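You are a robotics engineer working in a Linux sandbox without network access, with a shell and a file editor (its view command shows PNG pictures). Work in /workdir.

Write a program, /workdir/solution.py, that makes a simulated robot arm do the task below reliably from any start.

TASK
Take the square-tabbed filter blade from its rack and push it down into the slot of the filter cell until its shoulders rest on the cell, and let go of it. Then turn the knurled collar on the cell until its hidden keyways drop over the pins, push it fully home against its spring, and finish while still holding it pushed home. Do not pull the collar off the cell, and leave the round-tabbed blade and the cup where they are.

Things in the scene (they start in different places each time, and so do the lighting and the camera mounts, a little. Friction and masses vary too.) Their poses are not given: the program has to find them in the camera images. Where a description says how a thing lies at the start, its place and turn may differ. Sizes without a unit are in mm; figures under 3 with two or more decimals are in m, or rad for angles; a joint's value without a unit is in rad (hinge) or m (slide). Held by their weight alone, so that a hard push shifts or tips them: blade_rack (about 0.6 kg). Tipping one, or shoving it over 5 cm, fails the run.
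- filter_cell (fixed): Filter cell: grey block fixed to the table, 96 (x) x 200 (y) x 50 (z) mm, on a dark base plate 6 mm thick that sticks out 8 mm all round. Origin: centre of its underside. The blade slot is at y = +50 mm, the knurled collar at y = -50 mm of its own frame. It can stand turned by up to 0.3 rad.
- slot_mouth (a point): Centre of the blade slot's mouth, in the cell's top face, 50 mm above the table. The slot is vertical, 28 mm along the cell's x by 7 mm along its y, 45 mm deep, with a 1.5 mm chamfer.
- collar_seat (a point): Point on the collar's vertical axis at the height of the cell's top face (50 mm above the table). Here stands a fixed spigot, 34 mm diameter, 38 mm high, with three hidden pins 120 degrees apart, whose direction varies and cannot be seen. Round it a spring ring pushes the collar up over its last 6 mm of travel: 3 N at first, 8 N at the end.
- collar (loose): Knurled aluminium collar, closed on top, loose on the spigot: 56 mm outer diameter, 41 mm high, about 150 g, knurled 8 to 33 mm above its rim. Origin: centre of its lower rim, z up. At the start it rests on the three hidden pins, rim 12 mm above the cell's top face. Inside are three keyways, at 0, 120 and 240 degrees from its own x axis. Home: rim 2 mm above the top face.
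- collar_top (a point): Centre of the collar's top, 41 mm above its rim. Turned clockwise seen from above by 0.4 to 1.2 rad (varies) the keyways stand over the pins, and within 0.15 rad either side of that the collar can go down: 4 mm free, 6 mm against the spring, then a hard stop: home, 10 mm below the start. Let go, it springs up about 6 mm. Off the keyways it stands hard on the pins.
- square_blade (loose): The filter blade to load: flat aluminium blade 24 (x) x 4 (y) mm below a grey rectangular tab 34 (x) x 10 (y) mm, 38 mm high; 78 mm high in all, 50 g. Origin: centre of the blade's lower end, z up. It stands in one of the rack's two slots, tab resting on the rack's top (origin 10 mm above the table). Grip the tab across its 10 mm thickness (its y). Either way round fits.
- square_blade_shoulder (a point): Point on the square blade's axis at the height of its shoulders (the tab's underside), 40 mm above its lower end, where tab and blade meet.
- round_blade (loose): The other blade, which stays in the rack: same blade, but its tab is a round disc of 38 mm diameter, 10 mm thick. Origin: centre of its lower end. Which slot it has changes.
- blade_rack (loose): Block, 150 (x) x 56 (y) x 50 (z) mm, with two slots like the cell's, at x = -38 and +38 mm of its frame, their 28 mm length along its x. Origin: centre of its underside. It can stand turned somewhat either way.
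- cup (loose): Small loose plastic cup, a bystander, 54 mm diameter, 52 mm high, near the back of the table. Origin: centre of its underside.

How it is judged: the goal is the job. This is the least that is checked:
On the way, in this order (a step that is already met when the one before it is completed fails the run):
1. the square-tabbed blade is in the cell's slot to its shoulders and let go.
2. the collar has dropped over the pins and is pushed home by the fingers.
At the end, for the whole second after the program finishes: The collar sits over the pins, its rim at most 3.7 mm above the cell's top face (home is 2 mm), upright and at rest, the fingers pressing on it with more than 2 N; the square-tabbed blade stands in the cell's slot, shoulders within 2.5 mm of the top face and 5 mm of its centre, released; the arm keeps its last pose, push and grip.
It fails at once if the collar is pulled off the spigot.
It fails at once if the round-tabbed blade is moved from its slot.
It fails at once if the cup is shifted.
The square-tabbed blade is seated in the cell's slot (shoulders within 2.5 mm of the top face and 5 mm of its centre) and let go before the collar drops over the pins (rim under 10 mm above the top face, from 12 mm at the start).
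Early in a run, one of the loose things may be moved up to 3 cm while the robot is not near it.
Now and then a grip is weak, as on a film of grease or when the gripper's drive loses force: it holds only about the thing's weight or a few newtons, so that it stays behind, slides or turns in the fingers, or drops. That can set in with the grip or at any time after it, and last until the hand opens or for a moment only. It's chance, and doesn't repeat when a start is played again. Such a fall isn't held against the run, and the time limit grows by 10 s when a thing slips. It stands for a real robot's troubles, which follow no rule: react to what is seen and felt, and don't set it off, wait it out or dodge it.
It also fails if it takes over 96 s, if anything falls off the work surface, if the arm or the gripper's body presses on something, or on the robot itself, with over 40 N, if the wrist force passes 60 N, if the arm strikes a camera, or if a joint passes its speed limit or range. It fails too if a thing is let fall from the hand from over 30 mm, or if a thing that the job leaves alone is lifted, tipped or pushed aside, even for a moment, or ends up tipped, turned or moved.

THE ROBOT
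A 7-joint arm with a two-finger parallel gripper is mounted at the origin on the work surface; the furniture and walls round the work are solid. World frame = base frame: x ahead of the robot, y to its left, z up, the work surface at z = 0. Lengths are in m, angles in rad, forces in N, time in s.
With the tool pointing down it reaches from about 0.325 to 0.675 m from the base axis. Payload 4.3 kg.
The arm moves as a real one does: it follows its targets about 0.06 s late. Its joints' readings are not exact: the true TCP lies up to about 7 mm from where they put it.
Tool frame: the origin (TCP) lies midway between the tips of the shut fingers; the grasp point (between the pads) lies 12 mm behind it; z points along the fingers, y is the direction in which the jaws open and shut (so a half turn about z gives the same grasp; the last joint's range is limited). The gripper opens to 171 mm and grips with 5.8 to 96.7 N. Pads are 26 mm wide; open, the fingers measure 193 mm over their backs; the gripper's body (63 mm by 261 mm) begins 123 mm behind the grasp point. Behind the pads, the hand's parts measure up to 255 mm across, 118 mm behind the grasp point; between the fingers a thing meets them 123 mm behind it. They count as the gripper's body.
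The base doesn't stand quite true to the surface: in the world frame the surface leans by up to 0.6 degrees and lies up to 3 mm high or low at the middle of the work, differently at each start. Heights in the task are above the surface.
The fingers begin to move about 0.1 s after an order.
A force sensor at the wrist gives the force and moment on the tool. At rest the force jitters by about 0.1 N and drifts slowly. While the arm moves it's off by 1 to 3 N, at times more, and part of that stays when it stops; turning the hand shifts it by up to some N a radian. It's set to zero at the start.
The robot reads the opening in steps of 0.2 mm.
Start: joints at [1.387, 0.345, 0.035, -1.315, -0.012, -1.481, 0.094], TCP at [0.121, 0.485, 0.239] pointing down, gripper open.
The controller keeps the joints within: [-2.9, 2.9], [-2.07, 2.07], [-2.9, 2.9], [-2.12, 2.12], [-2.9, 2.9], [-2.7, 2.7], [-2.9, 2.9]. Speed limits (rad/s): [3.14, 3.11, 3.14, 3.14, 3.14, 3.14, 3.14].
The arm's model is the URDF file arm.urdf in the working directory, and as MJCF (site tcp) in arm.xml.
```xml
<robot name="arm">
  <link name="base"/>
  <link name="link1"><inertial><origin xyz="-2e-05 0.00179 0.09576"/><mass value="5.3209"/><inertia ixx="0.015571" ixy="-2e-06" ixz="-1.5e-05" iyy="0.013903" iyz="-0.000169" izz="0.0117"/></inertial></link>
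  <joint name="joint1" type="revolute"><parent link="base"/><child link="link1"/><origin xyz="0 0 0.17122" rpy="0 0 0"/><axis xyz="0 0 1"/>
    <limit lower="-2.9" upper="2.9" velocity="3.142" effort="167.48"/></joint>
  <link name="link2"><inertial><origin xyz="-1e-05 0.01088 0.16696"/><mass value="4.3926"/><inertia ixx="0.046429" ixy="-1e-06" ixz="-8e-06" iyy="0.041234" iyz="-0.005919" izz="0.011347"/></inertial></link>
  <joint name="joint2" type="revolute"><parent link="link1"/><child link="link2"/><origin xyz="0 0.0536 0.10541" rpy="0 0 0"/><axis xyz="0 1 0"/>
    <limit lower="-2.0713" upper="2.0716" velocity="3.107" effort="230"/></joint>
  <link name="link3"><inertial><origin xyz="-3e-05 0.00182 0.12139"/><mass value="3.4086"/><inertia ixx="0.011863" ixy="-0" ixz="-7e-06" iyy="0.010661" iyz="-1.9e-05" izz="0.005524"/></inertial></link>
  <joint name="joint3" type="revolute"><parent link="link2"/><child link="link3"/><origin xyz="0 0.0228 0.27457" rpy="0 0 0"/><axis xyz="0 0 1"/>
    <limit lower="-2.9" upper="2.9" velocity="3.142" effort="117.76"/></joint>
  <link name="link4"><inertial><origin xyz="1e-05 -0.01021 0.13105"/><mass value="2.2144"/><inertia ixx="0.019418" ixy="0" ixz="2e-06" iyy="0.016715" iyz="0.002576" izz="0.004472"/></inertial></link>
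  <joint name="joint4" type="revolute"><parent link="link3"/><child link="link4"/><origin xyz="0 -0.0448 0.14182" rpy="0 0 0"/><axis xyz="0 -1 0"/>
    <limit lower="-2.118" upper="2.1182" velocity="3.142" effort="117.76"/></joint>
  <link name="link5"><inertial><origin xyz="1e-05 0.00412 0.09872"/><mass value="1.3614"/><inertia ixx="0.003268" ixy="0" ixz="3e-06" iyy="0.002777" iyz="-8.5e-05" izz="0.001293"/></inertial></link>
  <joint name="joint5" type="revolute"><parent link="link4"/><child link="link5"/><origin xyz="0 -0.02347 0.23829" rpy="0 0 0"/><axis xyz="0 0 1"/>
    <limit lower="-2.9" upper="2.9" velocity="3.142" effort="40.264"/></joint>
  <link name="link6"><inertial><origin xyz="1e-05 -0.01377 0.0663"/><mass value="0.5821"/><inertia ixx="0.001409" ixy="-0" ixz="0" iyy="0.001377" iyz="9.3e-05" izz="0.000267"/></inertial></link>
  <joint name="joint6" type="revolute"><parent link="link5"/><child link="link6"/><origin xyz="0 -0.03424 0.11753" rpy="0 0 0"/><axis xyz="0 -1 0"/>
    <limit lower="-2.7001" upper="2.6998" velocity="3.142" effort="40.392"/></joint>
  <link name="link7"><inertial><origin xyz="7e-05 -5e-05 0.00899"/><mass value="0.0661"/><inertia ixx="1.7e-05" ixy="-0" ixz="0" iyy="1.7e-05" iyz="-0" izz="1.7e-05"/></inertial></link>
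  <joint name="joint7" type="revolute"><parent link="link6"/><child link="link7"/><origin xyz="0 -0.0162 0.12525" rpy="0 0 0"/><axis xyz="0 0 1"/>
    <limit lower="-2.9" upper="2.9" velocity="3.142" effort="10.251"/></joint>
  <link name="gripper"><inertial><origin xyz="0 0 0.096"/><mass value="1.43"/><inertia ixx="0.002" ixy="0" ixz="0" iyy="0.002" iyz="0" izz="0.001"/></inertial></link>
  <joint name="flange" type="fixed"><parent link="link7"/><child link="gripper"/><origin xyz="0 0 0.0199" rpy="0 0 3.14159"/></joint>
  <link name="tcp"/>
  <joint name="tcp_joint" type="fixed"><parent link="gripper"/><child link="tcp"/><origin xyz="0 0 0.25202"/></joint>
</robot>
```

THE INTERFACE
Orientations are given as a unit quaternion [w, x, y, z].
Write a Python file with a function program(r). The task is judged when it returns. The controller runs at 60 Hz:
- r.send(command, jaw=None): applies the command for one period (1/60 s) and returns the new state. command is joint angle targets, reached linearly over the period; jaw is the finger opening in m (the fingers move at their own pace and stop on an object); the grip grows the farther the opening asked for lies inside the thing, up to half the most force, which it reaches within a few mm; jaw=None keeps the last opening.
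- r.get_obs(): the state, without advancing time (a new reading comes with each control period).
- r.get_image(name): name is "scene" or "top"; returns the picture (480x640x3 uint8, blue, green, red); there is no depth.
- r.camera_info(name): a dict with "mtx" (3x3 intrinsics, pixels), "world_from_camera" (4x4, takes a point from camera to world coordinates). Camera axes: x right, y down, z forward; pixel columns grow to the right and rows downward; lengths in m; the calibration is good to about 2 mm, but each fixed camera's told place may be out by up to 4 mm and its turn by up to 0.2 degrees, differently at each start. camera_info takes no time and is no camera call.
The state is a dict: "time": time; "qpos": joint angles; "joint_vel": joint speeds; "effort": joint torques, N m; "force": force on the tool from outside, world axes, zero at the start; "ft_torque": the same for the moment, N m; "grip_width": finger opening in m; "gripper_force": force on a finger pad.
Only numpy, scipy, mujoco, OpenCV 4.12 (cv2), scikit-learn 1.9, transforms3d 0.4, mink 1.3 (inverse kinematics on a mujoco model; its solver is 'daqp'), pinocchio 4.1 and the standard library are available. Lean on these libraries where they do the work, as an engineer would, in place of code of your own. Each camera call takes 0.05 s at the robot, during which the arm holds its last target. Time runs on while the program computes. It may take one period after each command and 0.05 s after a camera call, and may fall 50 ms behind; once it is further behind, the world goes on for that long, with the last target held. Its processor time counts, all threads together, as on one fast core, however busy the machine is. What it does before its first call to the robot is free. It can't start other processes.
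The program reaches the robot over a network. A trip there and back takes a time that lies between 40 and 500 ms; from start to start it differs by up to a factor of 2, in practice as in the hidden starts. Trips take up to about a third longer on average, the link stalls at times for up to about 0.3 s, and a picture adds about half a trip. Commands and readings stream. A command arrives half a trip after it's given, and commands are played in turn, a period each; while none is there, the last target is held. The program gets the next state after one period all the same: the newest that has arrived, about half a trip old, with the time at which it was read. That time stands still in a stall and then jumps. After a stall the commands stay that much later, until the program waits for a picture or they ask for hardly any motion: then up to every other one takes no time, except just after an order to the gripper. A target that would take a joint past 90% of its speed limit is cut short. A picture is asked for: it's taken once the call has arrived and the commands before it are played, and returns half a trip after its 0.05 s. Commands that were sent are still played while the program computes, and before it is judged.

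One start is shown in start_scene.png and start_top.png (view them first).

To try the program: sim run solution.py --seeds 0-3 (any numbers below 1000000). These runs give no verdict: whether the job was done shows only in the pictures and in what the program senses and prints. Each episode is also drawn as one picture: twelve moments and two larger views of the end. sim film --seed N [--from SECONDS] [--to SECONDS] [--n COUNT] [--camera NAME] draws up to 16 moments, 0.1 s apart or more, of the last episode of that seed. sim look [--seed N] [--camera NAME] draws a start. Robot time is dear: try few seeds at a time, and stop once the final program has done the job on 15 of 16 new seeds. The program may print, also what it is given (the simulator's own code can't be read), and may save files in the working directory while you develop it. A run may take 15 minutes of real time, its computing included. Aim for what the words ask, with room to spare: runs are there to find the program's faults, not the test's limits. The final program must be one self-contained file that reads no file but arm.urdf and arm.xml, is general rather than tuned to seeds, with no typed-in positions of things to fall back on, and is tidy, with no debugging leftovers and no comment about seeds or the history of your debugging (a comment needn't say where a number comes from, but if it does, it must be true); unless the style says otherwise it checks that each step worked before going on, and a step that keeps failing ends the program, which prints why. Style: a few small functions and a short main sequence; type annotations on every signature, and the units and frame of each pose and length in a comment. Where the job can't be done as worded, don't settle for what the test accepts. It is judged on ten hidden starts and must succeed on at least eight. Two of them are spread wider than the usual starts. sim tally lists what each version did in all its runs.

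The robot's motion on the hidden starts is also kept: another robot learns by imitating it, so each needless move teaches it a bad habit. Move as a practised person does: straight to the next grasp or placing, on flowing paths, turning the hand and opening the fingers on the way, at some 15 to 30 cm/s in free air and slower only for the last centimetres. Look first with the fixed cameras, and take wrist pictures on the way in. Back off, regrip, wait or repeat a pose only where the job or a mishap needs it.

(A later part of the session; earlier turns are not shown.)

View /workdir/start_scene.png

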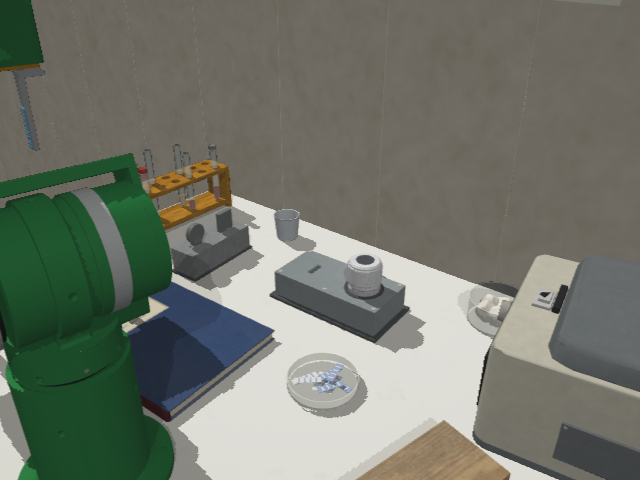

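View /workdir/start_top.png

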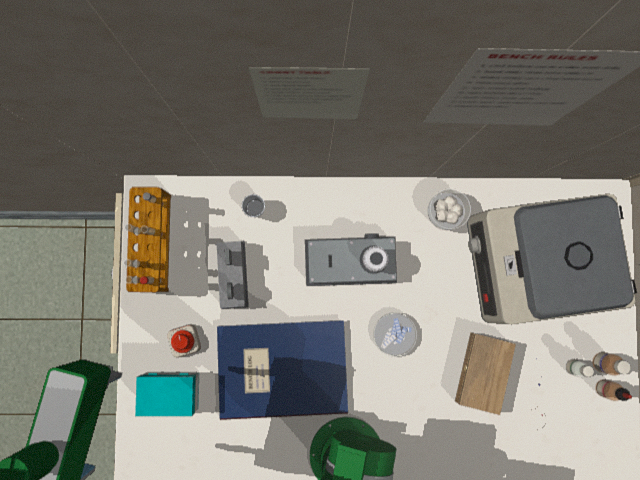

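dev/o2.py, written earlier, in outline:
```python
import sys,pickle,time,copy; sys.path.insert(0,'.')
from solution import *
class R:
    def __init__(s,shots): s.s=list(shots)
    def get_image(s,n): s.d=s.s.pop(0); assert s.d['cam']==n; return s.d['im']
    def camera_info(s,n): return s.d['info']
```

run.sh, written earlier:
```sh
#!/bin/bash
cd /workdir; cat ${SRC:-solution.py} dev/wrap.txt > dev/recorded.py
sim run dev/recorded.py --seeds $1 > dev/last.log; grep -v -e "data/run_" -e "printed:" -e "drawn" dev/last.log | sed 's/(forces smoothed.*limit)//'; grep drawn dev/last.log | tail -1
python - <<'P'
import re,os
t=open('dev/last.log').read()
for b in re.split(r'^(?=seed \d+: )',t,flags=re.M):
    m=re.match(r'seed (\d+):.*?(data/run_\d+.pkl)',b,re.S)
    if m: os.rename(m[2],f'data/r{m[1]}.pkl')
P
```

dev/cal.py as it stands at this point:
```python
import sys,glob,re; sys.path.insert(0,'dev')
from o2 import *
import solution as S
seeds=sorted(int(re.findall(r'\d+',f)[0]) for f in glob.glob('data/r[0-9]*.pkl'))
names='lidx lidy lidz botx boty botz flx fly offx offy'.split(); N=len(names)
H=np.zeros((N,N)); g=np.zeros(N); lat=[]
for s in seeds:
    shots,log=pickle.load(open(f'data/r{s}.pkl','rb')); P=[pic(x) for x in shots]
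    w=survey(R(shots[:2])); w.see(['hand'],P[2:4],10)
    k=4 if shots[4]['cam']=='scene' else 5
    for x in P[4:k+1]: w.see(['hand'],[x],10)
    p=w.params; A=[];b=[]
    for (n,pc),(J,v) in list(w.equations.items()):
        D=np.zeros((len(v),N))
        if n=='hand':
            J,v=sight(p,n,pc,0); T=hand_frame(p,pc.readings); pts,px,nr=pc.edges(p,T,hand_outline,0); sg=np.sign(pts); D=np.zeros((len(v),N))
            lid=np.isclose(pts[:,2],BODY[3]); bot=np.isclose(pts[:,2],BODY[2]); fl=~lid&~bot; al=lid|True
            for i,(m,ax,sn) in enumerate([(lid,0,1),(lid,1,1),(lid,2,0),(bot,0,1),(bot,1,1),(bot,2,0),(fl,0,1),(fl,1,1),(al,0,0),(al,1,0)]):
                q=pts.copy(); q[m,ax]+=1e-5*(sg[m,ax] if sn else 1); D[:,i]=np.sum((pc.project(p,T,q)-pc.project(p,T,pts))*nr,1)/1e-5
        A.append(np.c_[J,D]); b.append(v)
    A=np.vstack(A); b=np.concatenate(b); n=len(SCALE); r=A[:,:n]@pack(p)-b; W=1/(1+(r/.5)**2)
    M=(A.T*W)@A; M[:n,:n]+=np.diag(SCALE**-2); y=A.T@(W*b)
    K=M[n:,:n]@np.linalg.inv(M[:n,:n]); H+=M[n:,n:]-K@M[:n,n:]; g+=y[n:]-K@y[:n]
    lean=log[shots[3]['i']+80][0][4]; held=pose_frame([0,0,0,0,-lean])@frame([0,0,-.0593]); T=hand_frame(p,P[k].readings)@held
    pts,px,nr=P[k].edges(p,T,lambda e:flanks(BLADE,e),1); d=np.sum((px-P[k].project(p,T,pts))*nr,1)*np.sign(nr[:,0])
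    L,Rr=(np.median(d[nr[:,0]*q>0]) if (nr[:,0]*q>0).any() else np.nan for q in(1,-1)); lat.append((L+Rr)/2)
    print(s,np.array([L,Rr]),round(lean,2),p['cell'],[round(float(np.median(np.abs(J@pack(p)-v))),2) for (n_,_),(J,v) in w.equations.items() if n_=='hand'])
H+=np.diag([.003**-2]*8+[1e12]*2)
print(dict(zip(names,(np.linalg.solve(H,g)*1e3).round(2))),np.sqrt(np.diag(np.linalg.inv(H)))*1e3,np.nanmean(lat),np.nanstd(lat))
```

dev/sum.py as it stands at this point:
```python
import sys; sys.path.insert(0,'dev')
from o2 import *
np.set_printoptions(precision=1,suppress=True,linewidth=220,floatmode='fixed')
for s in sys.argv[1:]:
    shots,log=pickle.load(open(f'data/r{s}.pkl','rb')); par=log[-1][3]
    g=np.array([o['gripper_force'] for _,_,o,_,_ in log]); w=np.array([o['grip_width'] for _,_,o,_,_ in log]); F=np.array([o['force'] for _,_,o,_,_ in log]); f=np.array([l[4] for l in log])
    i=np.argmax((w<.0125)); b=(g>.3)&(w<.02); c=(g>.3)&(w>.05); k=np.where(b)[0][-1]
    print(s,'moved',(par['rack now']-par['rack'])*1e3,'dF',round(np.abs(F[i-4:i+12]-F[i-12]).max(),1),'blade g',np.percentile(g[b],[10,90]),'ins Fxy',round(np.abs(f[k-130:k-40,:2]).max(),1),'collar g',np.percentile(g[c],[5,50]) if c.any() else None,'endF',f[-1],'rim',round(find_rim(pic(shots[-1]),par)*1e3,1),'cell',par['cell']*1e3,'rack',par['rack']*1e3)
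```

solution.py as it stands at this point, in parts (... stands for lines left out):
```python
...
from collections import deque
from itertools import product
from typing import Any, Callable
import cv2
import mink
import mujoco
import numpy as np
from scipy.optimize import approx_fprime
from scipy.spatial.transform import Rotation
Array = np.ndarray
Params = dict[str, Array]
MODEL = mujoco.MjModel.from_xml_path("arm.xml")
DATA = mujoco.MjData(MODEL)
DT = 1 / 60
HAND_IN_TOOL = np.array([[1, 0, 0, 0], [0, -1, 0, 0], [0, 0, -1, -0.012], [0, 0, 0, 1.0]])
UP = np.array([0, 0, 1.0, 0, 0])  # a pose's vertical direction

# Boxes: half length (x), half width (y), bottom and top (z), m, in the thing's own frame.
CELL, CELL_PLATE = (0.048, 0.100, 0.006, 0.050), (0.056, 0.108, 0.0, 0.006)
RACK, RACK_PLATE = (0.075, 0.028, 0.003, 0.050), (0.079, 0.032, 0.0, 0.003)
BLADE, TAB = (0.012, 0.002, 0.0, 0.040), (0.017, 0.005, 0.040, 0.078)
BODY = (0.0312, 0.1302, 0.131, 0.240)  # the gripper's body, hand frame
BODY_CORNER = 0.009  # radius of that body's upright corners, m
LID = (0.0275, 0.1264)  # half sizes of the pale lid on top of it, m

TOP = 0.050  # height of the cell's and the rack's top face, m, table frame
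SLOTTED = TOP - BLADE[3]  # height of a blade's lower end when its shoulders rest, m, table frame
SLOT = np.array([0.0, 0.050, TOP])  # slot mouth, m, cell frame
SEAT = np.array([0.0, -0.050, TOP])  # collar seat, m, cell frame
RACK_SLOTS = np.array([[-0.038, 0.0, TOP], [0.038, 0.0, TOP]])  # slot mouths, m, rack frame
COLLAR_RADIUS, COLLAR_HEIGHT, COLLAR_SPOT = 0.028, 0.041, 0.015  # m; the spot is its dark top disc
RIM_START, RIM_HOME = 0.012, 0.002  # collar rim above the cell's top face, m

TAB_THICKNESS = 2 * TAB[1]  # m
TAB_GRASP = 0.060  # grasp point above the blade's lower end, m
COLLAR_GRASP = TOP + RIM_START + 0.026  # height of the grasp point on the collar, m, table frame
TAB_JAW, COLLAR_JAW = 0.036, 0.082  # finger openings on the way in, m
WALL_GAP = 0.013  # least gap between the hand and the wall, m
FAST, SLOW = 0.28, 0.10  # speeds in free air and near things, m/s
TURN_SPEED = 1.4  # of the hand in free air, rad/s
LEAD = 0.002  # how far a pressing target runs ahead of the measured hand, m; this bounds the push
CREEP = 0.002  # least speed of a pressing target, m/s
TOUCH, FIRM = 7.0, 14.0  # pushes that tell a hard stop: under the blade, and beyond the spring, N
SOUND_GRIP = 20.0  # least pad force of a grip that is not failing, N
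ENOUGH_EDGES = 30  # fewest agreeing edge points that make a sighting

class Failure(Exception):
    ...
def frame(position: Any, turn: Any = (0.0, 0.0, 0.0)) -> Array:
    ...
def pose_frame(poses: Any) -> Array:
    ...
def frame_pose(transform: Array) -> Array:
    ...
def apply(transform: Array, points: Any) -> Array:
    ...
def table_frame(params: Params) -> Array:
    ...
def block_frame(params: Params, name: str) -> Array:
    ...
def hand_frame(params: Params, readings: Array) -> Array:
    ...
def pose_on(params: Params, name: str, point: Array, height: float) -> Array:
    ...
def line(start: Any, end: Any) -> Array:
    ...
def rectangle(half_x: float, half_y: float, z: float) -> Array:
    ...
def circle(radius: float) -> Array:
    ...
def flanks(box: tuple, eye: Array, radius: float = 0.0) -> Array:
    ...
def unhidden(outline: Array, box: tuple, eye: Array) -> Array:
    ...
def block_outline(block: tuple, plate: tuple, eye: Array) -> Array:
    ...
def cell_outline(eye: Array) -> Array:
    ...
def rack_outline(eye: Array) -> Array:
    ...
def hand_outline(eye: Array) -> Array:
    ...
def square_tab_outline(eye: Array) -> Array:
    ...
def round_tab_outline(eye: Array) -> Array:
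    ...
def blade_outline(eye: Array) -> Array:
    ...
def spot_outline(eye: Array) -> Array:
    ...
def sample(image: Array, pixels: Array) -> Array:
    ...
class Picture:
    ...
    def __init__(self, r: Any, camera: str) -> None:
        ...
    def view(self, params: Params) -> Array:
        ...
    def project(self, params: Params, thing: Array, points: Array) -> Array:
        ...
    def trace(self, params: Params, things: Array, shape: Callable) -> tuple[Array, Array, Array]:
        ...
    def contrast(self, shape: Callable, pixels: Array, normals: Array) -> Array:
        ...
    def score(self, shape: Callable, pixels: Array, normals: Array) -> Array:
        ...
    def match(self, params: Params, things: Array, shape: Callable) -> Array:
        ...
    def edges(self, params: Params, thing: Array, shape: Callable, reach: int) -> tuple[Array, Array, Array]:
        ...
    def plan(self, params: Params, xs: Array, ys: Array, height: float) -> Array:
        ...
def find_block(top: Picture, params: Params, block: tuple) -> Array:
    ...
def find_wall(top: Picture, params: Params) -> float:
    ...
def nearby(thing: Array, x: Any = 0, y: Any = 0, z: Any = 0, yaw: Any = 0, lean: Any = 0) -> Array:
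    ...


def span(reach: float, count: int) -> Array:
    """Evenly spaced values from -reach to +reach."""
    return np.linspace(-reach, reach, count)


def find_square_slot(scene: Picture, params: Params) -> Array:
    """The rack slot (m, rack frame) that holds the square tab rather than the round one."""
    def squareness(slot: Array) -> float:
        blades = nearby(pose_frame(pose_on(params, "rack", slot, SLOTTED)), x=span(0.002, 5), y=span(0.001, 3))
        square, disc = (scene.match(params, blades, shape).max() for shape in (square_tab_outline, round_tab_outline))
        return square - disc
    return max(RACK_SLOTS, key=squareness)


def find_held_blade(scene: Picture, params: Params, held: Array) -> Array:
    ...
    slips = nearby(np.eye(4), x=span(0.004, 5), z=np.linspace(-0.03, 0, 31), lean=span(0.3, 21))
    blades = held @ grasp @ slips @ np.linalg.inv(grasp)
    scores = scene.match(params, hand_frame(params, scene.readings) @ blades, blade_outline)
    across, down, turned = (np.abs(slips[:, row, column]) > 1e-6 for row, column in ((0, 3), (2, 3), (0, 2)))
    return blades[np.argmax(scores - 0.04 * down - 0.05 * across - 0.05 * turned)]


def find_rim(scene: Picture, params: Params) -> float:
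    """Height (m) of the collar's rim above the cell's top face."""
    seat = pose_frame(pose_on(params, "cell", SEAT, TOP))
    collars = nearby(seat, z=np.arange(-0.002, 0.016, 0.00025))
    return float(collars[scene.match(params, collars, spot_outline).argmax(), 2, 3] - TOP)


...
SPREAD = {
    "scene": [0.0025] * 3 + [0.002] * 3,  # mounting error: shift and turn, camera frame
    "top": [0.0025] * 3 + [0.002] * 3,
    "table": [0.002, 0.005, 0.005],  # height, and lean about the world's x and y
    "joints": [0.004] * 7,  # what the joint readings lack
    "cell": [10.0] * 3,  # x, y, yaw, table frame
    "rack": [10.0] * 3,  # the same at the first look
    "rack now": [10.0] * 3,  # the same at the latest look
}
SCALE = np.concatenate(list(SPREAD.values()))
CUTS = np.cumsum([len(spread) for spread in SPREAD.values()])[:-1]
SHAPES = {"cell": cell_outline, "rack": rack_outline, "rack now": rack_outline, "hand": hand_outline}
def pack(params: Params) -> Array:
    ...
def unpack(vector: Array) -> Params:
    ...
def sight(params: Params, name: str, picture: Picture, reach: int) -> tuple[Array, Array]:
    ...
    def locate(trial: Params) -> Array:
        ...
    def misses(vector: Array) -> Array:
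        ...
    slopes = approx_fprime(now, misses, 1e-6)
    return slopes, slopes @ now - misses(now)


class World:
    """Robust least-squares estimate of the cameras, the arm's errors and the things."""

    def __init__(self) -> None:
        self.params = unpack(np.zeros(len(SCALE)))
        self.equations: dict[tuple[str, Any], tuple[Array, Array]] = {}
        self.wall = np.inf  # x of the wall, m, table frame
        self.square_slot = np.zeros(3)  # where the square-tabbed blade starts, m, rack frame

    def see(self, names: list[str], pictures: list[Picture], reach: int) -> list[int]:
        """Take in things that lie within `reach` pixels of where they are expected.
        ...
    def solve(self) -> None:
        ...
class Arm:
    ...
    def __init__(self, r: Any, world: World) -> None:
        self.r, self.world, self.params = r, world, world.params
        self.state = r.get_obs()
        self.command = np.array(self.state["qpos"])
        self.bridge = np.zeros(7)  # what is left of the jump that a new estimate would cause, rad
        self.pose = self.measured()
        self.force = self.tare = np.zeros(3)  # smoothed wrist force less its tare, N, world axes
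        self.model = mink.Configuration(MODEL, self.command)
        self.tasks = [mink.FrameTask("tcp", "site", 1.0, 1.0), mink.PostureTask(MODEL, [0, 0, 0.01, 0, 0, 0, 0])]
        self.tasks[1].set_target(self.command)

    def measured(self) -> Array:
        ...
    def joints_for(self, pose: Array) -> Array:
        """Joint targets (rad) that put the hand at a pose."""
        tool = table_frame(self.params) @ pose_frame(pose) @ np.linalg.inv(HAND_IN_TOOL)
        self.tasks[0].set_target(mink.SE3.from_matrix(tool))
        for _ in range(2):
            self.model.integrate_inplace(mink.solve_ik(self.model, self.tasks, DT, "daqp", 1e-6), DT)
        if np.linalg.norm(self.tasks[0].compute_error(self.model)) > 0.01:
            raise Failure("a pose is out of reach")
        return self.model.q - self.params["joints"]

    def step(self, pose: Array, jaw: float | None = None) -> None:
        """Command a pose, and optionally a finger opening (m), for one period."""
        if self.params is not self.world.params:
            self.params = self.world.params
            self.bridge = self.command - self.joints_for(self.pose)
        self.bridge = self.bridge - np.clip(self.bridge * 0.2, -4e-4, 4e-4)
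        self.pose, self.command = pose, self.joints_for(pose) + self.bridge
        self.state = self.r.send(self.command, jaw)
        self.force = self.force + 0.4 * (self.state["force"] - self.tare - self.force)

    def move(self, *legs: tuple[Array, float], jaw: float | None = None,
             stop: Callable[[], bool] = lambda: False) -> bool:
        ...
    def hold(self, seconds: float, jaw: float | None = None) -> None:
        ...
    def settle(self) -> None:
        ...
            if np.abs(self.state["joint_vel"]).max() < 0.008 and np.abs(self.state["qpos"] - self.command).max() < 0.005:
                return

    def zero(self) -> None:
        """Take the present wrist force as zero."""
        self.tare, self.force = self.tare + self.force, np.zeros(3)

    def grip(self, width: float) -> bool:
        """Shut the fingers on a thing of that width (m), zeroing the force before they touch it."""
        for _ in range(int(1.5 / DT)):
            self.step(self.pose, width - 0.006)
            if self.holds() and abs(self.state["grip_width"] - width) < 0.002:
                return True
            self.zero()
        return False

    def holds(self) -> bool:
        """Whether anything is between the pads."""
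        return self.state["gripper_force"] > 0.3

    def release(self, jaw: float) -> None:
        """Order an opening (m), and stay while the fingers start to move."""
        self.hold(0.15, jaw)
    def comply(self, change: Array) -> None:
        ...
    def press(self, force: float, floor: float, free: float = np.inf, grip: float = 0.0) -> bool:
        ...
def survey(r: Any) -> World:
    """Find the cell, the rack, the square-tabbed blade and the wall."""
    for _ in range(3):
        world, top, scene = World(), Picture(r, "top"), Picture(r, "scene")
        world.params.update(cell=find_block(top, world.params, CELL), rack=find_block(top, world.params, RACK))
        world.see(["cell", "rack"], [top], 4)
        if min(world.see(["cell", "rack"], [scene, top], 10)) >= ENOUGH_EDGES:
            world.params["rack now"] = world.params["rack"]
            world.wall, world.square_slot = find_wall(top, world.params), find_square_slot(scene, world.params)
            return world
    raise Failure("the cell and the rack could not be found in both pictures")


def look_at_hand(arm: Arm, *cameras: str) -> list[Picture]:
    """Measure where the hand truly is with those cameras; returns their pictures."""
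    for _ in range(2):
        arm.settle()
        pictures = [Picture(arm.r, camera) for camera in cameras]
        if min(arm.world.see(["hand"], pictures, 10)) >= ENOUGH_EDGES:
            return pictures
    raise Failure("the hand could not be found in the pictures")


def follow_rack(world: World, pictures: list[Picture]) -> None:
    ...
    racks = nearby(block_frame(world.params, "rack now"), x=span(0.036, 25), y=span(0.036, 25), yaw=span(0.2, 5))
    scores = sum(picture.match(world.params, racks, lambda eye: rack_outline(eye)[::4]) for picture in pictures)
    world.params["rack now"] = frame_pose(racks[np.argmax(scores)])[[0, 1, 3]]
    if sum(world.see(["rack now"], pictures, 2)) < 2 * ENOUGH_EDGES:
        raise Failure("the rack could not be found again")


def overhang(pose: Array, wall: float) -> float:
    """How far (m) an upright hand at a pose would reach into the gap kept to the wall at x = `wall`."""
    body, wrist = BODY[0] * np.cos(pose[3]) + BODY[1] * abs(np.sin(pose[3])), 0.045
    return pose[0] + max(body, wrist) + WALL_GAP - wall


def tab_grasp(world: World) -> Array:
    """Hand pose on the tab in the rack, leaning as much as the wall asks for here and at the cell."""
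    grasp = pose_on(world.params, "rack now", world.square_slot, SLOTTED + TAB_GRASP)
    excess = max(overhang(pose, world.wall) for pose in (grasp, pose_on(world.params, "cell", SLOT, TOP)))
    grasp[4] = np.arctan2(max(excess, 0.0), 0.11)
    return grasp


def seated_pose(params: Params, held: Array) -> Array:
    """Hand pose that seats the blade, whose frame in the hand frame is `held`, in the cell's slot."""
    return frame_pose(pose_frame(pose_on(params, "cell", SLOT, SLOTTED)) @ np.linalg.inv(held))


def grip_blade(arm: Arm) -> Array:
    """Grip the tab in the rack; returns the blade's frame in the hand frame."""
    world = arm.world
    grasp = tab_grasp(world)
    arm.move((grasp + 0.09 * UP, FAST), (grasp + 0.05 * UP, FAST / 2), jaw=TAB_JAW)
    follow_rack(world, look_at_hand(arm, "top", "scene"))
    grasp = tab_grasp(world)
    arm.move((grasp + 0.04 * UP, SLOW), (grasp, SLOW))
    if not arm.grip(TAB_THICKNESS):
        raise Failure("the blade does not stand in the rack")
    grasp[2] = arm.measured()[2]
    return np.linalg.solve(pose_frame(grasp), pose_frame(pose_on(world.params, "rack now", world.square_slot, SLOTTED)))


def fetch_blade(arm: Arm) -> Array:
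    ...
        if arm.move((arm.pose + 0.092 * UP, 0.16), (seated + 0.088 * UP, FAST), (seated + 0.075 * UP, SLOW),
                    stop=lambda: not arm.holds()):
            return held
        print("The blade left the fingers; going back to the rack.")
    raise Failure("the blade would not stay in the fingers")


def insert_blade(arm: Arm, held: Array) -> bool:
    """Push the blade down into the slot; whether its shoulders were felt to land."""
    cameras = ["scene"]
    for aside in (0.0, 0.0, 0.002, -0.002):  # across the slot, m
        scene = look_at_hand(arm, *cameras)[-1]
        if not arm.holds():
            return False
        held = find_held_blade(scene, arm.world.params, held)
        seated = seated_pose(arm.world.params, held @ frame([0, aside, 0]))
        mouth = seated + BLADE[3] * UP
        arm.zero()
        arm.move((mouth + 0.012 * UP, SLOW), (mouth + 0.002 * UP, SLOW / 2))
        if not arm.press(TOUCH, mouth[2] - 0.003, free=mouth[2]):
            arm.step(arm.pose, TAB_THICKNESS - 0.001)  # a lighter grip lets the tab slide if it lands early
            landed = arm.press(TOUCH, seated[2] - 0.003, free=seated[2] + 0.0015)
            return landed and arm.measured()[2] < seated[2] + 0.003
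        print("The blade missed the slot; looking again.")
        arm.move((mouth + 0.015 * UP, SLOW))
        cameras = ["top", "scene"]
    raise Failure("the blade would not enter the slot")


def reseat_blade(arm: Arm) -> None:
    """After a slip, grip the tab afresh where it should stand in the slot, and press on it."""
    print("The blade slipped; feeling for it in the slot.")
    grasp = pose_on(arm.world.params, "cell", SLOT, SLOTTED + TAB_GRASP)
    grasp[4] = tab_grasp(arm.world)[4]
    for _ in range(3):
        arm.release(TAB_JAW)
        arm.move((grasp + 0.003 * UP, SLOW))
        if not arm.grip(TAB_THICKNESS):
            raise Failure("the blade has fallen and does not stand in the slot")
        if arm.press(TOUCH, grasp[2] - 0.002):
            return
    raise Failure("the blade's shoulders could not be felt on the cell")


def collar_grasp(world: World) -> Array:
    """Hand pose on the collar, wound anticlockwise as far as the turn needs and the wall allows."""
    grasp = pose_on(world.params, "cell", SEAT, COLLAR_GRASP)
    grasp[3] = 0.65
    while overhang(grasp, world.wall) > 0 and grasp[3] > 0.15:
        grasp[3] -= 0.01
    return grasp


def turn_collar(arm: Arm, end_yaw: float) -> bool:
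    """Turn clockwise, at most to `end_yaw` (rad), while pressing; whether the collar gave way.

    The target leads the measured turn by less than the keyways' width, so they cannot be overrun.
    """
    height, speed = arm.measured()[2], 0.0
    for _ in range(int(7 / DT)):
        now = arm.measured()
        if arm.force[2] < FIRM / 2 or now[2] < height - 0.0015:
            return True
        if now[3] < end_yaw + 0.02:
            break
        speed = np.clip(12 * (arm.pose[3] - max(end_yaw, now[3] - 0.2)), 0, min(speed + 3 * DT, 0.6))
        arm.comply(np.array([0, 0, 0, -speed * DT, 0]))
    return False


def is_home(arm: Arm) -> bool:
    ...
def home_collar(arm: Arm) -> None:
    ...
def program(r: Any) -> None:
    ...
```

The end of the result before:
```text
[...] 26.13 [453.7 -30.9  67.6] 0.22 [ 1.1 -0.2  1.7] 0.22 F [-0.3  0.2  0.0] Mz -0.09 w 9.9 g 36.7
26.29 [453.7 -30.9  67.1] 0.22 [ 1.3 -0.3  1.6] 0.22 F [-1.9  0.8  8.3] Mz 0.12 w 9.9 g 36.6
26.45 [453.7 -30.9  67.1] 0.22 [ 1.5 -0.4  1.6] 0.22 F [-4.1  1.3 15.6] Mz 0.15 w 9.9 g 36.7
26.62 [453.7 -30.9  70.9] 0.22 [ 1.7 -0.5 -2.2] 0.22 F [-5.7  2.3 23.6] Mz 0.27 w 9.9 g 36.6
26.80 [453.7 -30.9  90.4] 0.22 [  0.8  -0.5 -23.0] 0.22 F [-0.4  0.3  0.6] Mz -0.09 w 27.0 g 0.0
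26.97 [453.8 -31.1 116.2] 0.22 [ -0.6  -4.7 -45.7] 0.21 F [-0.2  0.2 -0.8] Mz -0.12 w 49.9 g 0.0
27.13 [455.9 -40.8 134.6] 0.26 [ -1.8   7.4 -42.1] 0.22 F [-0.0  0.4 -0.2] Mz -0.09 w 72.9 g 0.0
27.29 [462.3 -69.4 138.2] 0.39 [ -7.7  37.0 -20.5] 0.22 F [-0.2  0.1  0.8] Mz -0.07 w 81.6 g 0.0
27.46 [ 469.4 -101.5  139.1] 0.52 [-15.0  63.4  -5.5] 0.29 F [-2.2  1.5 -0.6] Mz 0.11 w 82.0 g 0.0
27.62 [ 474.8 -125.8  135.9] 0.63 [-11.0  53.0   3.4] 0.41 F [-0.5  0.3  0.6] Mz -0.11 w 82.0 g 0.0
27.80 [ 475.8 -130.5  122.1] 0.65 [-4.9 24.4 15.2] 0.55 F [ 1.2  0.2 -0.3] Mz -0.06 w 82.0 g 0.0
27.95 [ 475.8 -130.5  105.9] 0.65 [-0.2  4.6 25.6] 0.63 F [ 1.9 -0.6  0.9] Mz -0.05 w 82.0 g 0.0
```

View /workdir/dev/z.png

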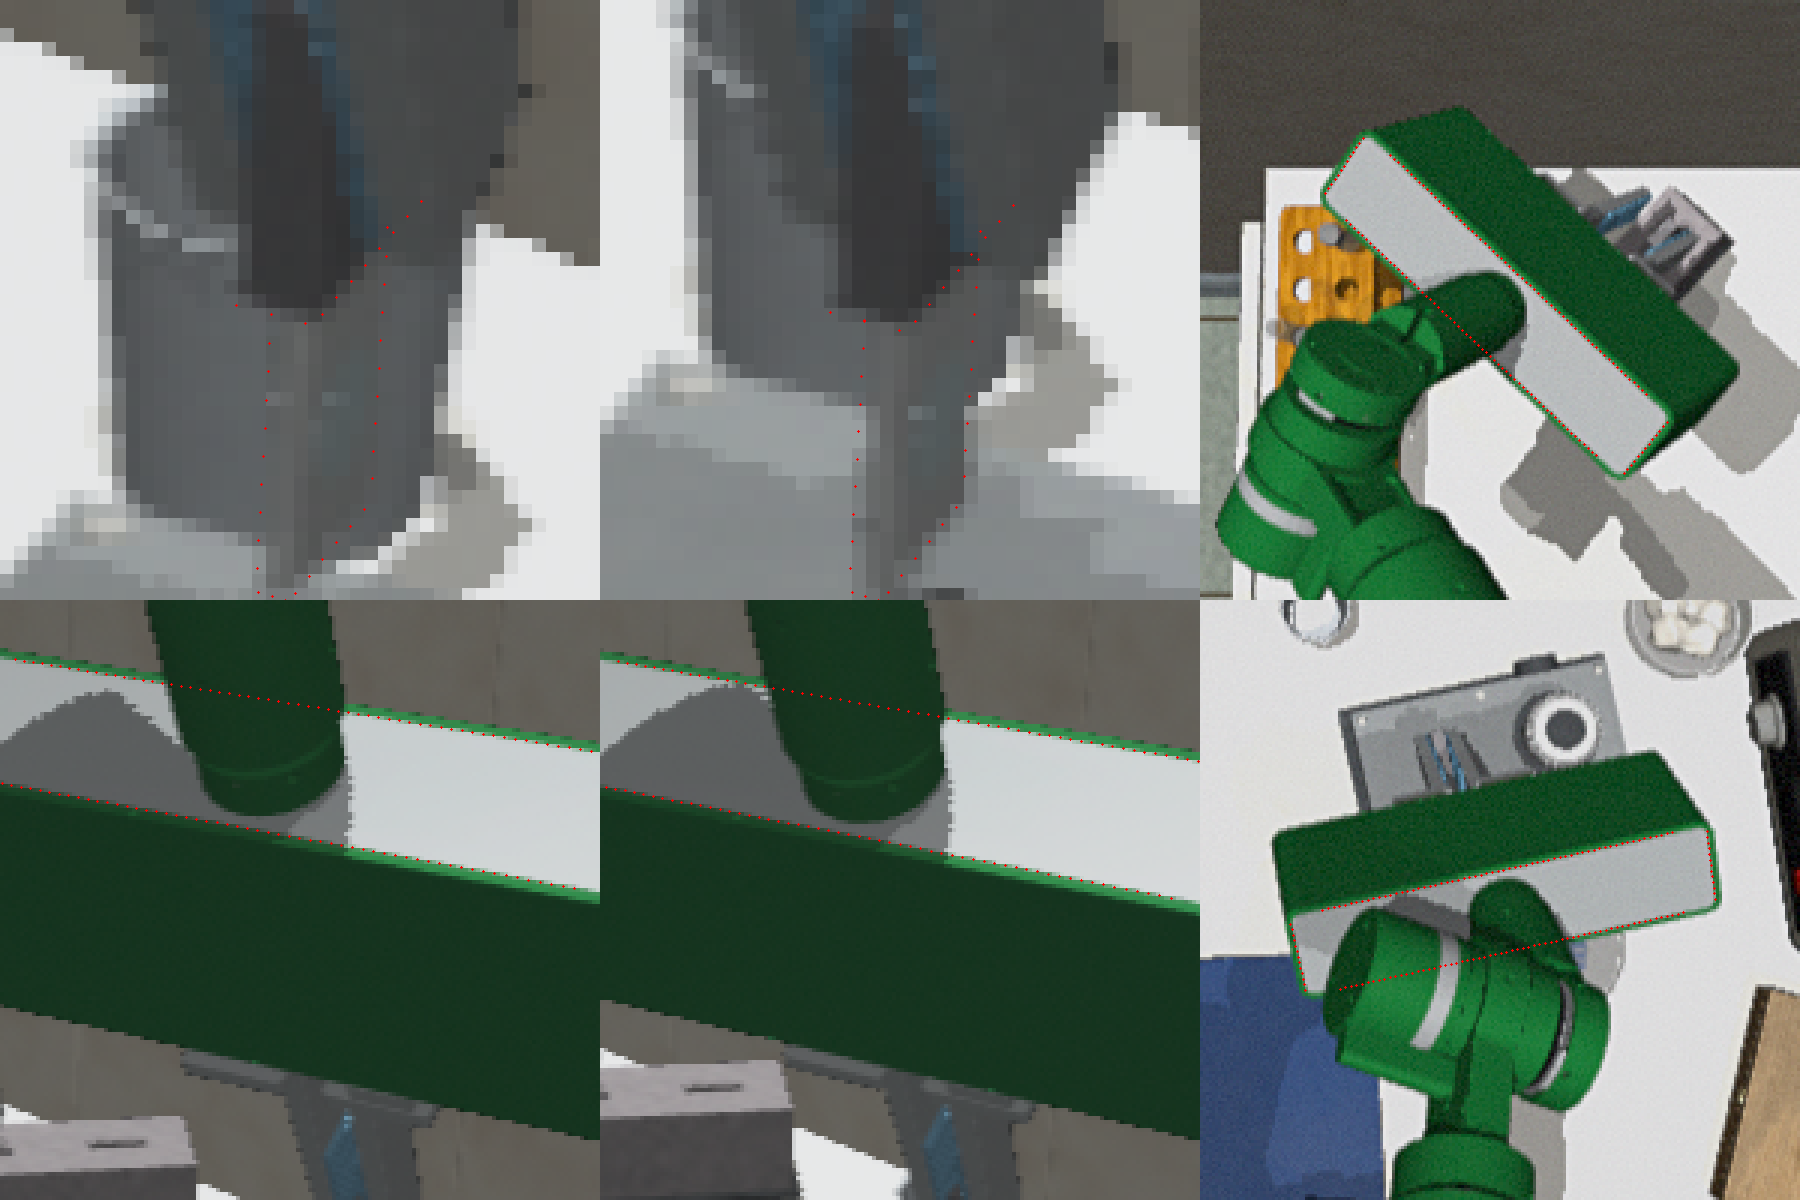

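```bash
cd /workdir; cat > dev/cls2.py <<'E'
import sys,glob,re; sys.path.insert(0,'dev')
from o2 import *
seeds=sorted(int(re.findall(r'\d+',f)[0]) for f in glob.glob('data/r[0-9]*.pkl'))
sqtop=lambda e:rectangle(*TAB[:2],TAB[3])
def arc(e):
    o=round_tab_outline(e); return o[o[:,0,2]>.068]
rows=[]
for s in seeds:
    shots,log=pickle.load(open(f'data/r{s}.pkl','rb')); w=survey(R(shots[:2])); p=w.params; top,sc=map(pic,shots[:2]); F=[]
    for slot in (w.square_slot,w.square_slot*[-1,1,1]):
        T=pose_frame(pose_on(p,"rack",slot,SLOTTED)); b=nearby(T,x=span(.002,5),y=span(.001,3)); b2=nearby(T,x=span(.001,3),y=span(.0005,3))
        def rough(P,pts): return -np.log(1+np.ptp(sample(P.grey,P.project(p,T[None],pts)),axis=1).min())
        t=span(1,11)[:,None]
        F.append([sc.match(p,b,square_tab_outline).max()-sc.match(p,b,round_tab_outline).max(), sc.match(p,b2,sqtop).max()-sc.match(p,b2,arc).max(),
          rough(top,t*[.013,0,0]+[0,0,.078]),rough(sc,t*[.012,0,0]+[0,0,.078]),rough(sc,t*[0,0,.012]+[-.017,0,.061])])
    rows.append([s,p['rack'][2],*(np.array(F[0])-F[1])])
r=np.array(rows); print(r[np.argsort(r[:,1])])
E
python dev/cls2.py
```

```text
[[170.    -0.84   0.31   0.45   1.73   2.95   0.7 ]
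 [ 18.    -0.78   0.31   0.41   1.74   1.43   0.15]
 [103.    -0.75   0.21   0.27   1.67   1.78   0.72]
 [139.    -0.55   0.32   0.3    1.67   2.38   0.53]
 [ 13.    -0.41   0.3    0.28   1.23   1.87   0.52]
 [  0.    -0.39   0.32   0.27   1.54   1.45   1.59]
 [  9.    -0.37   0.3    0.23   2.5    2.34   1.25]
 [  7.    -0.36   0.28   0.25   1.7    2.24   1.04]
 [  4.    -0.33   0.23   0.23   1.51   1.12   1.17]
 [ 17.    -0.27   0.41   0.39   1.36   2.23   1.15]
 [  1.    -0.27   0.35   0.47   1.26   2.31   1.53]
 [ 12.    -0.23   0.33   0.36   2.02   2.85   1.44]
 [  6.    -0.08   0.25   0.22   1.19   1.64   1.7 ]
 [  5.    -0.06   0.28   0.35   1.74   2.22   1.76]
 [101.    -0.05   0.32   0.36   1.09   1.97   2.25]
 [ 14.     0.01   0.28   0.34   1.46   2.3    2.46]
 [ 10.     0.02   0.2    0.24   1.49   1.2    2.85]
 [ 11.     0.03   0.31   0.32   1.99   1.     2.99]
 [  8.     0.06   0.25   0.3    1.45   2.96   3.14]
 [ 19.     0.15   0.18   0.25   1.27   1.84   2.14]
 [  2.     0.19   0.23   0.25   1.6    3.13   2.62]
 [ 15.     0.2    0.2    0.22   1.78   1.93   2.99]
 [  3.     0.36   0.15   0.18   1.82   2.71   2.54]
 [ 20.     0.39   0.13   0.15   1.88   1.73   3.17]
 [ 16.     0.46   0.11   0.17   0.27   2.19   1.93]
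 [147.     0.59   0.09   0.03   1.43   2.55   3.18]
 [151.     0.6    0.06   0.04   1.51   0.5    2.86]]
```

```bash
cd /workdir; cp solution.py dev/v1sol.py; python - <<'E'
s=open('solution.py').read()
def rep(a,b):
    global s
    assert s.count(a)==1,a
    s=s.replace(a,b)
def between(a,b,new):
    global s
    i=s.index(a); j=s.index(b,i); s=s[:i]+new+s[j:]
rep('BODY = (0.0312, 0.1302, 0.131, 0.240)','BODY = (0.0308, 0.1300, 0.131, 0.240)')
rep('LID = (0.0275, 0.1264)','LID = (0.0274, 0.1261)')
rep('WALL_GAP = 0.013','WALL_GAP = 0.007')
between('def find_square_slot','def find_rim','''def find_square_slot(top: Picture, scene: Picture, params: Params) -> Array:
    """The rack slot (m, rack frame) whose tab has the square's outline and its evenly lit flat faces."""
    along = span(0.012, 11)[:, None]
    crown, end = along * [1, 0, 0] + [0, 0, TAB[3]], along * [0, 0, 1] + [-TAB[0], 0, 0.061]  # m, blade frame

    def squareness(slot: Array) -> float:
        blade = pose_frame([pose_on(params, "rack", slot, SLOTTED)])
        blades = nearby(blade[0], x=span(0.002, 5), y=span(0.001, 3))
        square, disc = (scene.match(params, blades, shape).max() for shape in (square_tab_outline, round_tab_outline))
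        shading = [np.ptp(sample(picture.grey, picture.project(params, blade, points)))
                   for picture, points in ((top, crown), (scene, crown), (scene, end))]
        return 10 * (square - disc) - np.log1p(shading).sum()

    return max(RACK_SLOTS, key=squareness)


def find_held_blade(scene: Picture, params: Params, held: Array, doubt: float) -> Array:
    """The blade's frame in the hand frame: `held`, unless the picture shows that it has slipped.

    A slide downwards is readily believed; one sideways, or a turn, must score `doubt` better.
    """
    grasp = frame([0, 0, TAB_GRASP])
    slips = nearby(np.eye(4), x=span(0.004, 5), z=np.linspace(-0.03, 0, 31), lean=span(0.3, 21))
    blades = held @ grasp @ slips @ np.linalg.inv(grasp)
    scores = scene.match(params, hand_frame(params, scene.readings) @ blades, blade_outline)
    across, down, turned = (np.abs(slips[:, row, column]) > 1e-6 for row, column in ((0, 3), (2, 3), (0, 2)))
    return blades[np.argmax(scores - 0.04 * down - doubt * across - doubt * turned)]


''')
rep('''        self.wall = np.inf  # x of the wall, m, table frame
''','')
rep('''    def __init__(self) -> None:
        self.params = unpack(np.zeros(len(SCALE)))
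''','''    def __init__(self, top: Picture) -> None:
        self.top, self.params = top, unpack(np.zeros(len(SCALE)))
        self.params.update(cell=find_block(top, self.params, CELL), rack=find_block(top, self.params, RACK))
''')
rep('''        world, top, scene = World(), Picture(r, "top"), Picture(r, "scene")
        world.params.update(cell=find_block(top, world.params, CELL), rack=find_block(top, world.params, RACK))
''','''        top, scene = Picture(r, "top"), Picture(r, "scene")
        world = World(top)
''')
rep('world.wall, world.square_slot = find_wall(top, world.params), find_square_slot(scene, world.params)','world.square_slot = find_square_slot(top, scene, world.params)')
rep('"""Find the cell, the rack, the square-tabbed blade and the wall."""','"""Find the cell, the rack and the square-tabbed blade."""')
rep('''def look_at_hand(arm: Arm, *cameras: str) -> list[Picture]:
    """Measure where the hand truly is with those cameras; returns their pictures."""''','''def look_at_hand(arm: Arm) -> list[Picture]:
    """Measure where the hand truly is; returns the top and the scene picture."""''')
rep('pictures = [Picture(arm.r, camera) for camera in cameras]','pictures = [Picture(arm.r, "top"), Picture(arm.r, "scene")]')
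rep('look_at_hand(arm, "top", "scene")','look_at_hand(arm)')
between('def overhang','def seated_pose','''def clear_of_wall(world: World, poses: Array) -> Array:
    """For each hand pose, whether the gripper's body and the wrist keep their gap to the wall."""
    tips = [(BODY[0], BODY[1], BODY[2]), (BODY[0], -BODY[1], BODY[2]), (0.03, 0.035, 0.36), (0.03, -0.035, 0.36)]
    return apply(pose_frame(poses), tips)[..., 0].max(axis=1) + WALL_GAP < find_wall(world.top, world.params)


def tab_grasp(world: World) -> Array:
    """Hand pose on the tab in the rack, leaning as much as the wall asks for here and at the cell."""
    leans = np.arange(0, 0.6, 0.01)[:, None] * [0, 0, 0, 0, 1]
    grasps = pose_on(world.params, "rack now", world.square_slot, SLOTTED + TAB_GRASP) + leans
    seats = pose_on(world.params, "cell", SLOT, SLOTTED + TAB_GRASP) + leans
    grasps = grasps[clear_of_wall(world, grasps) & clear_of_wall(world, seats)]
    if len(grasps) == 0:
        raise Failure("the blade stands too near the wall")
    return grasps[0]


''')
between('def collar_grasp','def turn_collar','''def collar_grasp(world: World) -> Array:
    """Hand pose on the collar, wound anticlockwise as far as the turn needs and the wall allows."""
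    grasps = np.tile(pose_on(world.params, "cell", SEAT, COLLAR_GRASP), (56, 1))
    grasps[:, 3] = np.linspace(0.65, 0.1, len(grasps))
    grasps = grasps[clear_of_wall(world, grasps)]
    if len(grasps) == 0:
        raise Failure("the collar stands too near the wall")
    return grasps[0]


''')
between('def insert_blade','def reseat_blade','''def enter_slot(arm: Arm, held: Array) -> Array | None:
    """Lower the blade's end into the slot, feeling round if it misses; returns the seated hand pose."""
    arm.zero()
    for x, y in ((0, 0), (0, 0.002), (0, -0.002), (0.003, 0), (-0.003, 0)):  # m, blade frame
        seated = seated_pose(arm.world.params, held @ frame([x, y, 0]))
        mouth = seated + BLADE[3] * UP
        arm.move((mouth + 0.008 * UP, SLOW), (mouth + 0.002 * UP, SLOW / 2))
        if not arm.press(TOUCH, mouth[2] - 0.003, free=mouth[2]):
            return seated
        print("The blade missed the slot.")
        arm.move((mouth + 0.005 * UP, SLOW))
    return None


def insert_blade(arm: Arm, held: Array) -> bool:
    """Push the blade down into the slot; whether its shoulders were felt to land."""
    for doubt in (0.16, 0.03):
        _, scene = look_at_hand(arm)
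        if not arm.holds():
            return False
        seated = enter_slot(arm, find_held_blade(scene, arm.world.params, held, doubt))
        if seated is not None:
            arm.step(arm.pose, TAB_THICKNESS - 0.0002)  # a light grip lets the tab slide if it lands early
            landed = arm.press(TOUCH, seated[2] - 0.003, free=seated[2] + 0.0015)
            return landed and arm.measured()[2] < seated[2] + 0.003
    raise Failure("the blade would not enter the slot")


''')
between('    def grip(self','    def holds','''    def grip(self, width: float) -> bool:
        """Shut the fingers on a thing of that width (m), zeroing the force before they touch it."""
        for _ in range(int(1.5 / DT)):
            self.step(self.pose, width - 0.006)
            if self.state["gripper_force"] > SOUND_GRIP:
                break
            if not self.holds():
                self.zero()
        return self.holds() and abs(self.state["grip_width"] - width) < 0.002

''')
rep('''        self.tasks[1].set_target(self.command)
''','''        self.tasks[1].set_target(self.command)
        self.limits = [mink.ConfigurationLimit(MODEL, min_distance_from_limits=0.015)]
''')
rep('''            self.model.integrate_inplace(mink.solve_ik(self.model, self.tasks, DT, "daqp", 1e-6), DT)
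''','''            speeds = mink.solve_ik(self.model, self.tasks, DT, "daqp", 1e-6, limits=self.limits)
            self.model.integrate_inplace(speeds, DT)
''')
open('solution.py','w').write(s)
E
cat > dev/o5.py <<'E'
import sys,glob,re; sys.path.insert(0,'dev')
from o2 import *
seeds=sorted(int(re.findall(r'\d+',f)[0]) for f in glob.glob('data/r[0-9]*.pkl'))
for s in seeds:
    shots,log=pickle.load(open(f'data/r{s}.pkl','rb')); P=[pic(x) for x in shots]; w=survey(R(shots[:2])); w.see(['hand'],P[2:4],10); follow_rack(w,P[2:4])
    k=4 if shots[4]['cam']=='scene' else 5; w.see(['hand'],P[4:k+1],10); p=w.params
    g=tab_grasp(w); used=log[shots[3]['i']+80][0]
    held=pose_frame([0,0,0,0,-used[4]])@frame([0,0,-.0593])
    print(s,round(np.hypot(*(g-used)[:2])*1e3,1),'lean',g[4],'swing',collar_grasp(w)[3].round(2),round(find_wall(w.top,p),4),[(frame_pose(find_held_blade(P[k],p,held,d))-frame_pose(held))[[0,2,4]].round(3)*1e3 for d in(.16,.1,.03)])
    if s==103:
        class F:
            q=[]
            def get_obs(s): return shots[3]['obs']
            def send(s,q,j): s.q.append(q); return shots[3]['obs']
        a=Arm(F(),w); a.move((g,SLOW)); se=seated_pose(p,np.linalg.solve(pose_frame(g),pose_frame(pose_on(p,'rack now',w.square_slot,SLOTTED))))
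        a.move((g+.092*UP,.16),(se+.088*UP,FAST),(se+.075*UP,SLOW)); a.move((se,.06)); print(np.abs(np.diff(F.q,axis=0)).max(0)*60,F.q[-1],a.tasks[0].compute_error(a.model)*1e3)
E
OMP_NUM_THREADS=1 python dev/o5.py
```

```text
0 1.0 lean 0.0 swing 0.65 0.65 [array([0., 0., 0.]), array([0., 0., 0.]), array([0., 0., 0.])]
1 0.1 lean 0.0 swing 0.65 0.651 [array([0., 0., 0.]), array([0., 0., 0.]), array([0., 0., 0.])]
2 1.9 lean 0.0 swing 0.65 0.653 [array([0., 0., 0.]), array([0., 0., 0.]), array([0., 0., 0.])]
3 0.6 lean 0.0 swing 0.65 0.65 [array([0., 0., 0.]), array([0., 0., 0.]), array([0., 0., 0.])]
4 1.0 lean 0.07 swing 0.65 0.65 [array([0., 0., 0.]), array([0., 0., 0.]), array([ 2., -0.,  0.])]
5 0.5 lean 0.0 swing 0.65 0.651 [array([0., 0., 0.]), array([0., 0., 0.]), array([0., 0., 0.])]
6 1.0 lean 0.0 swing 0.65 0.651 [array([0., 0., 0.]), array([0., 0., 0.]), array([0., 0., 0.])]
7 1.2 lean 0.0 swing 0.65 0.652 [array([0., 0., 0.]), array([0., 0., 0.]), array([0., 0., 0.])]
8 0.2 lean 0.0 swing 0.65 0.651 [array([0., 0., 0.]), array([0., 0., 0.]), array([0., 0., 0.])]
9 2.5 lean 0.0 swing 0.65 0.651 [array([0., 0., 0.]), array([0., 0., 0.]), array([2., 0., 0.])]
10 1.4 lean 0.0 swing 0.65 0.651 [array([0., 0., 0.]), array([0., 0., 0.]), array([0., 0., 0.])]
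11 1.7 lean 0.0 swing 0.65 0.651 [array([0., 0., 0.]), array([0., 0., 0.]), array([0., 0., 0.])]
12 1.9 lean 0.0 swing 0.65 0.652 [array([0., 0., 0.]), array([0., 0., 0.]), array([2., 0., 0.])]
13 1.3 lean 0.0 swing 0.65 0.652 [array([0., 0., 0.]), array([0., 0., 0.]), array([0., 0., 0.])]
14 1.3 lean 0.0 swing 0.65 0.65 [array([0., 0., 0.]), array([0., 0., 0.]), array([0., 0., 0.])]
15 2.1 lean 0.0 swing 0.65 0.652 [array([0., 0., 0.]), array([0., 0., 0.]), array([ 2.,  0., 30.])]
16 0.9 lean 0.0 swing 0.65 0.652 [array([0., 0., 0.]), array([0., 0., 0.]), array([0., 0., 0.])]
17 0.6 lean 0.0 swing 0.65 0.65 [array([0., 0., 0.]), array([0., 0., 0.]), array([0., 0., 0.])]
18 0.7 lean 0.0 swing 0.65 0.651 [array([0., 0., 0.]), array([0., 0., 0.]), array([0., 0., 0.])]
19 1.1 lean 0.0 swing 0.65 0.65 [array([0., 0., 0.]), array([0., 0., 0.]), array([0., 0., 0.])]
20 1.3 lean 0.0 swing 0.65 0.65 [array([0., 0., 0.]), array([0., 0., 0.]), array([2., 0., 0.])]
101 1.7 lean 0.0 swing 0.65 0.651 [array([0., 0., 0.]), array([0., 0., 0.]), array([0., 0., 0.])]
103 0.7 lean 0.51 swing 0.65 0.652 [array([0., 0., 0.]), array([0., 0., 0.]), array([0., 0., 0.])]
[2.37 0.87 3.41 1.37 2.24 1.06 3.94] [ 0.43  0.38 -0.72 -2.1   1.11 -0.51 -1.35] [-1.05 -0.58 -0.28 -0.24  0.36  0.  ]
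139 0.8 lean 0.0 swing 0.63 0.65 [array([0., 0., 0.]), array([0., 0., 0.]), array([0., 0., 0.])]
147 0.7 lean 0.0 swing 0.41 0.65 [array([0., 0., 0.]), array([0., 0., 0.]), array([ -4.,   0., -60.])]
151 0.3 lean 0.01 swing 0.65 0.648 [array([0., 0., 0.]), array([0., 0., 0.]), array([ 2., -0., 30.])]
170 1.2 lean 0.0 swing 0.34 0.652 [array([0., 0., 0.]), array([0., 0., 0.]), array([0., 0., 0.])]
```

```bash
cd /workdir; python - <<'E'
s=open('solution.py').read()
def rep(a,b):
    global s
    assert s.count(a)==1,a
    s=s.replace(a,b)
rep('TAB_THICKNESS - 0.0002)  # a light grip','TAB_THICKNESS - 0.0005)  # a lighter grip')
rep('''        self.pose, self.command = pose, self.joints_for(pose) + self.bridge
        self.state = self.r.send(self.command, jaw)
        self.force = self.force + 0.4 * (self.state["force"] - self.tare - self.force)
''','''        target = self.joints_for(pose) + self.bridge
        periods = 1 + int(np.abs(target - self.command).max() / (JOINT_SPEED * DT))
        for command in np.linspace(self.command, target, periods + 1)[1:]:
            self.state = self.r.send(command, jaw)
        self.pose, self.command = pose, target
        self.force = self.force + 0.4 * (self.state["force"] - self.tare - self.force)
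''')
rep('for one period."""\n        if self.params','for one period, or more if a joint needs it."""\n        if self.params')
rep('TURN_SPEED = 1.4  # of the hand in free air, rad/s','TURN_SPEED, JOINT_SPEED = 1.4, 2.2  # most for the hand in free air and for any joint, rad/s')
rep('compute_error(self.model)) > 0.01','compute_error(self.model)) > 0.005')
open('solution.py','w').write(s)
E
dev/run.sh 101,103,139,147,151,170; python dev/sum.py 101 103 139 147 151 170
```

```text
seed 101: ran (23.91 s, 0.74 s of it while the program computed)
  peaks : {'wrist_N': 29.98, 'joint_speed': 0.49}
    Done: the blade is seated and the collar is held home.
seed 103: ran (24.2 s, 0.78 s of it while the program computed)
  peaks : {'wrist_N': 31.67, 'joint_speed': 0.64}
    The blade slipped; feeling for it in the slot.
    Done: the blade is seated and the collar is held home.
seed 139: ran (20.79 s, 0.58 s of it while the program computed)
  peaks : {'wrist_N': 23.01, 'joint_speed': 0.52}
    Done: the blade is seated and the collar is held home.
seed 147: ran (24.02 s, 0.56 s of it while the program computed)
  peaks : {'wrist_N': 23.89, 'joint_speed': 0.34}
    Done: the blade is seated and the collar is held home.
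seed 151: ran (30.1 s, 0.42 s of it while the program computed)
  peaks : {'wrist_N': 24.16, 'joint_speed': 0.44}
    The grip on the collar gave way; regripping.
    The grip on the collar gave way; regripping.
    Done: the blade is seated and the collar is held home.
seed 170: ran (28.4 s, 0.4 s of it while the program computed)
  peaks : {'wrist_N': 25.69, 'joint_speed': 0.57}
    The turn ran out; winding back.
    Done: the blade is seated and the collar is held home.
6 run
seed 170 drawn, picture: /workdir/pics/film_53_170.png
101 moved [ 0.1 -0.1  0.9] dF 1.8 blade g [18.4 48.3] ins Fxy 0.5 collar g [48.3 48.3] endF [-3.0 -0.9 25.8] rim 2.5 cell [477.8 -23.8  57.9] rack [550.3 342.3 -54.3]
103 moved [0.9 0.3 6.0] dF 1.1 blade g [10.9 47.8] ins Fxy 6.2 collar g [48.3 48.3] endF [-7.2  0.6 25.1] rim 2.0 cell [464.9 -81.0 218.6] rack [ 555.1  238.4 -746.8]
139 moved [ 0.9 -0.5 -0.1] dF 0.5 blade g [18.3 48.3] ins Fxy 0.4 collar g [48.3 48.3] endF [-3.3 -1.5 22.0] rim 2.8 cell [ 554.3    5.3 -254.1] rack [ 525.4  232.3 -553.4]
147 moved [ 0.0  0.1 -0.0] dF 0.4 blade g [18.4 48.3] ins Fxy 0.6 collar g [48.3 48.3] endF [-4.0  0.8 19.8] rim 2.8 cell [561.6  95.6  31.5] rack [456.0 316.6 593.0]
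151 moved [-0.0  0.0  0.6] dF 0.6 blade g [18.3 48.3] ins Fxy 0.5 collar g [37.4 48.3] endF [-3.3 -0.1 23.3] rim 2.0 cell [530.3  64.3 113.9] rack [510.9 298.6 599.9]
170 moved [-0.1 -0.0 -1.1] dF 0.6 blade g [18.4 48.4] ins Fxy 0.5 collar g [48.3 48.4] endF [-8.6  0.8 20.0] rim 3.0 cell [558.2 -31.4 282.4] rack [ 429.7  192.1 -836.6]
```

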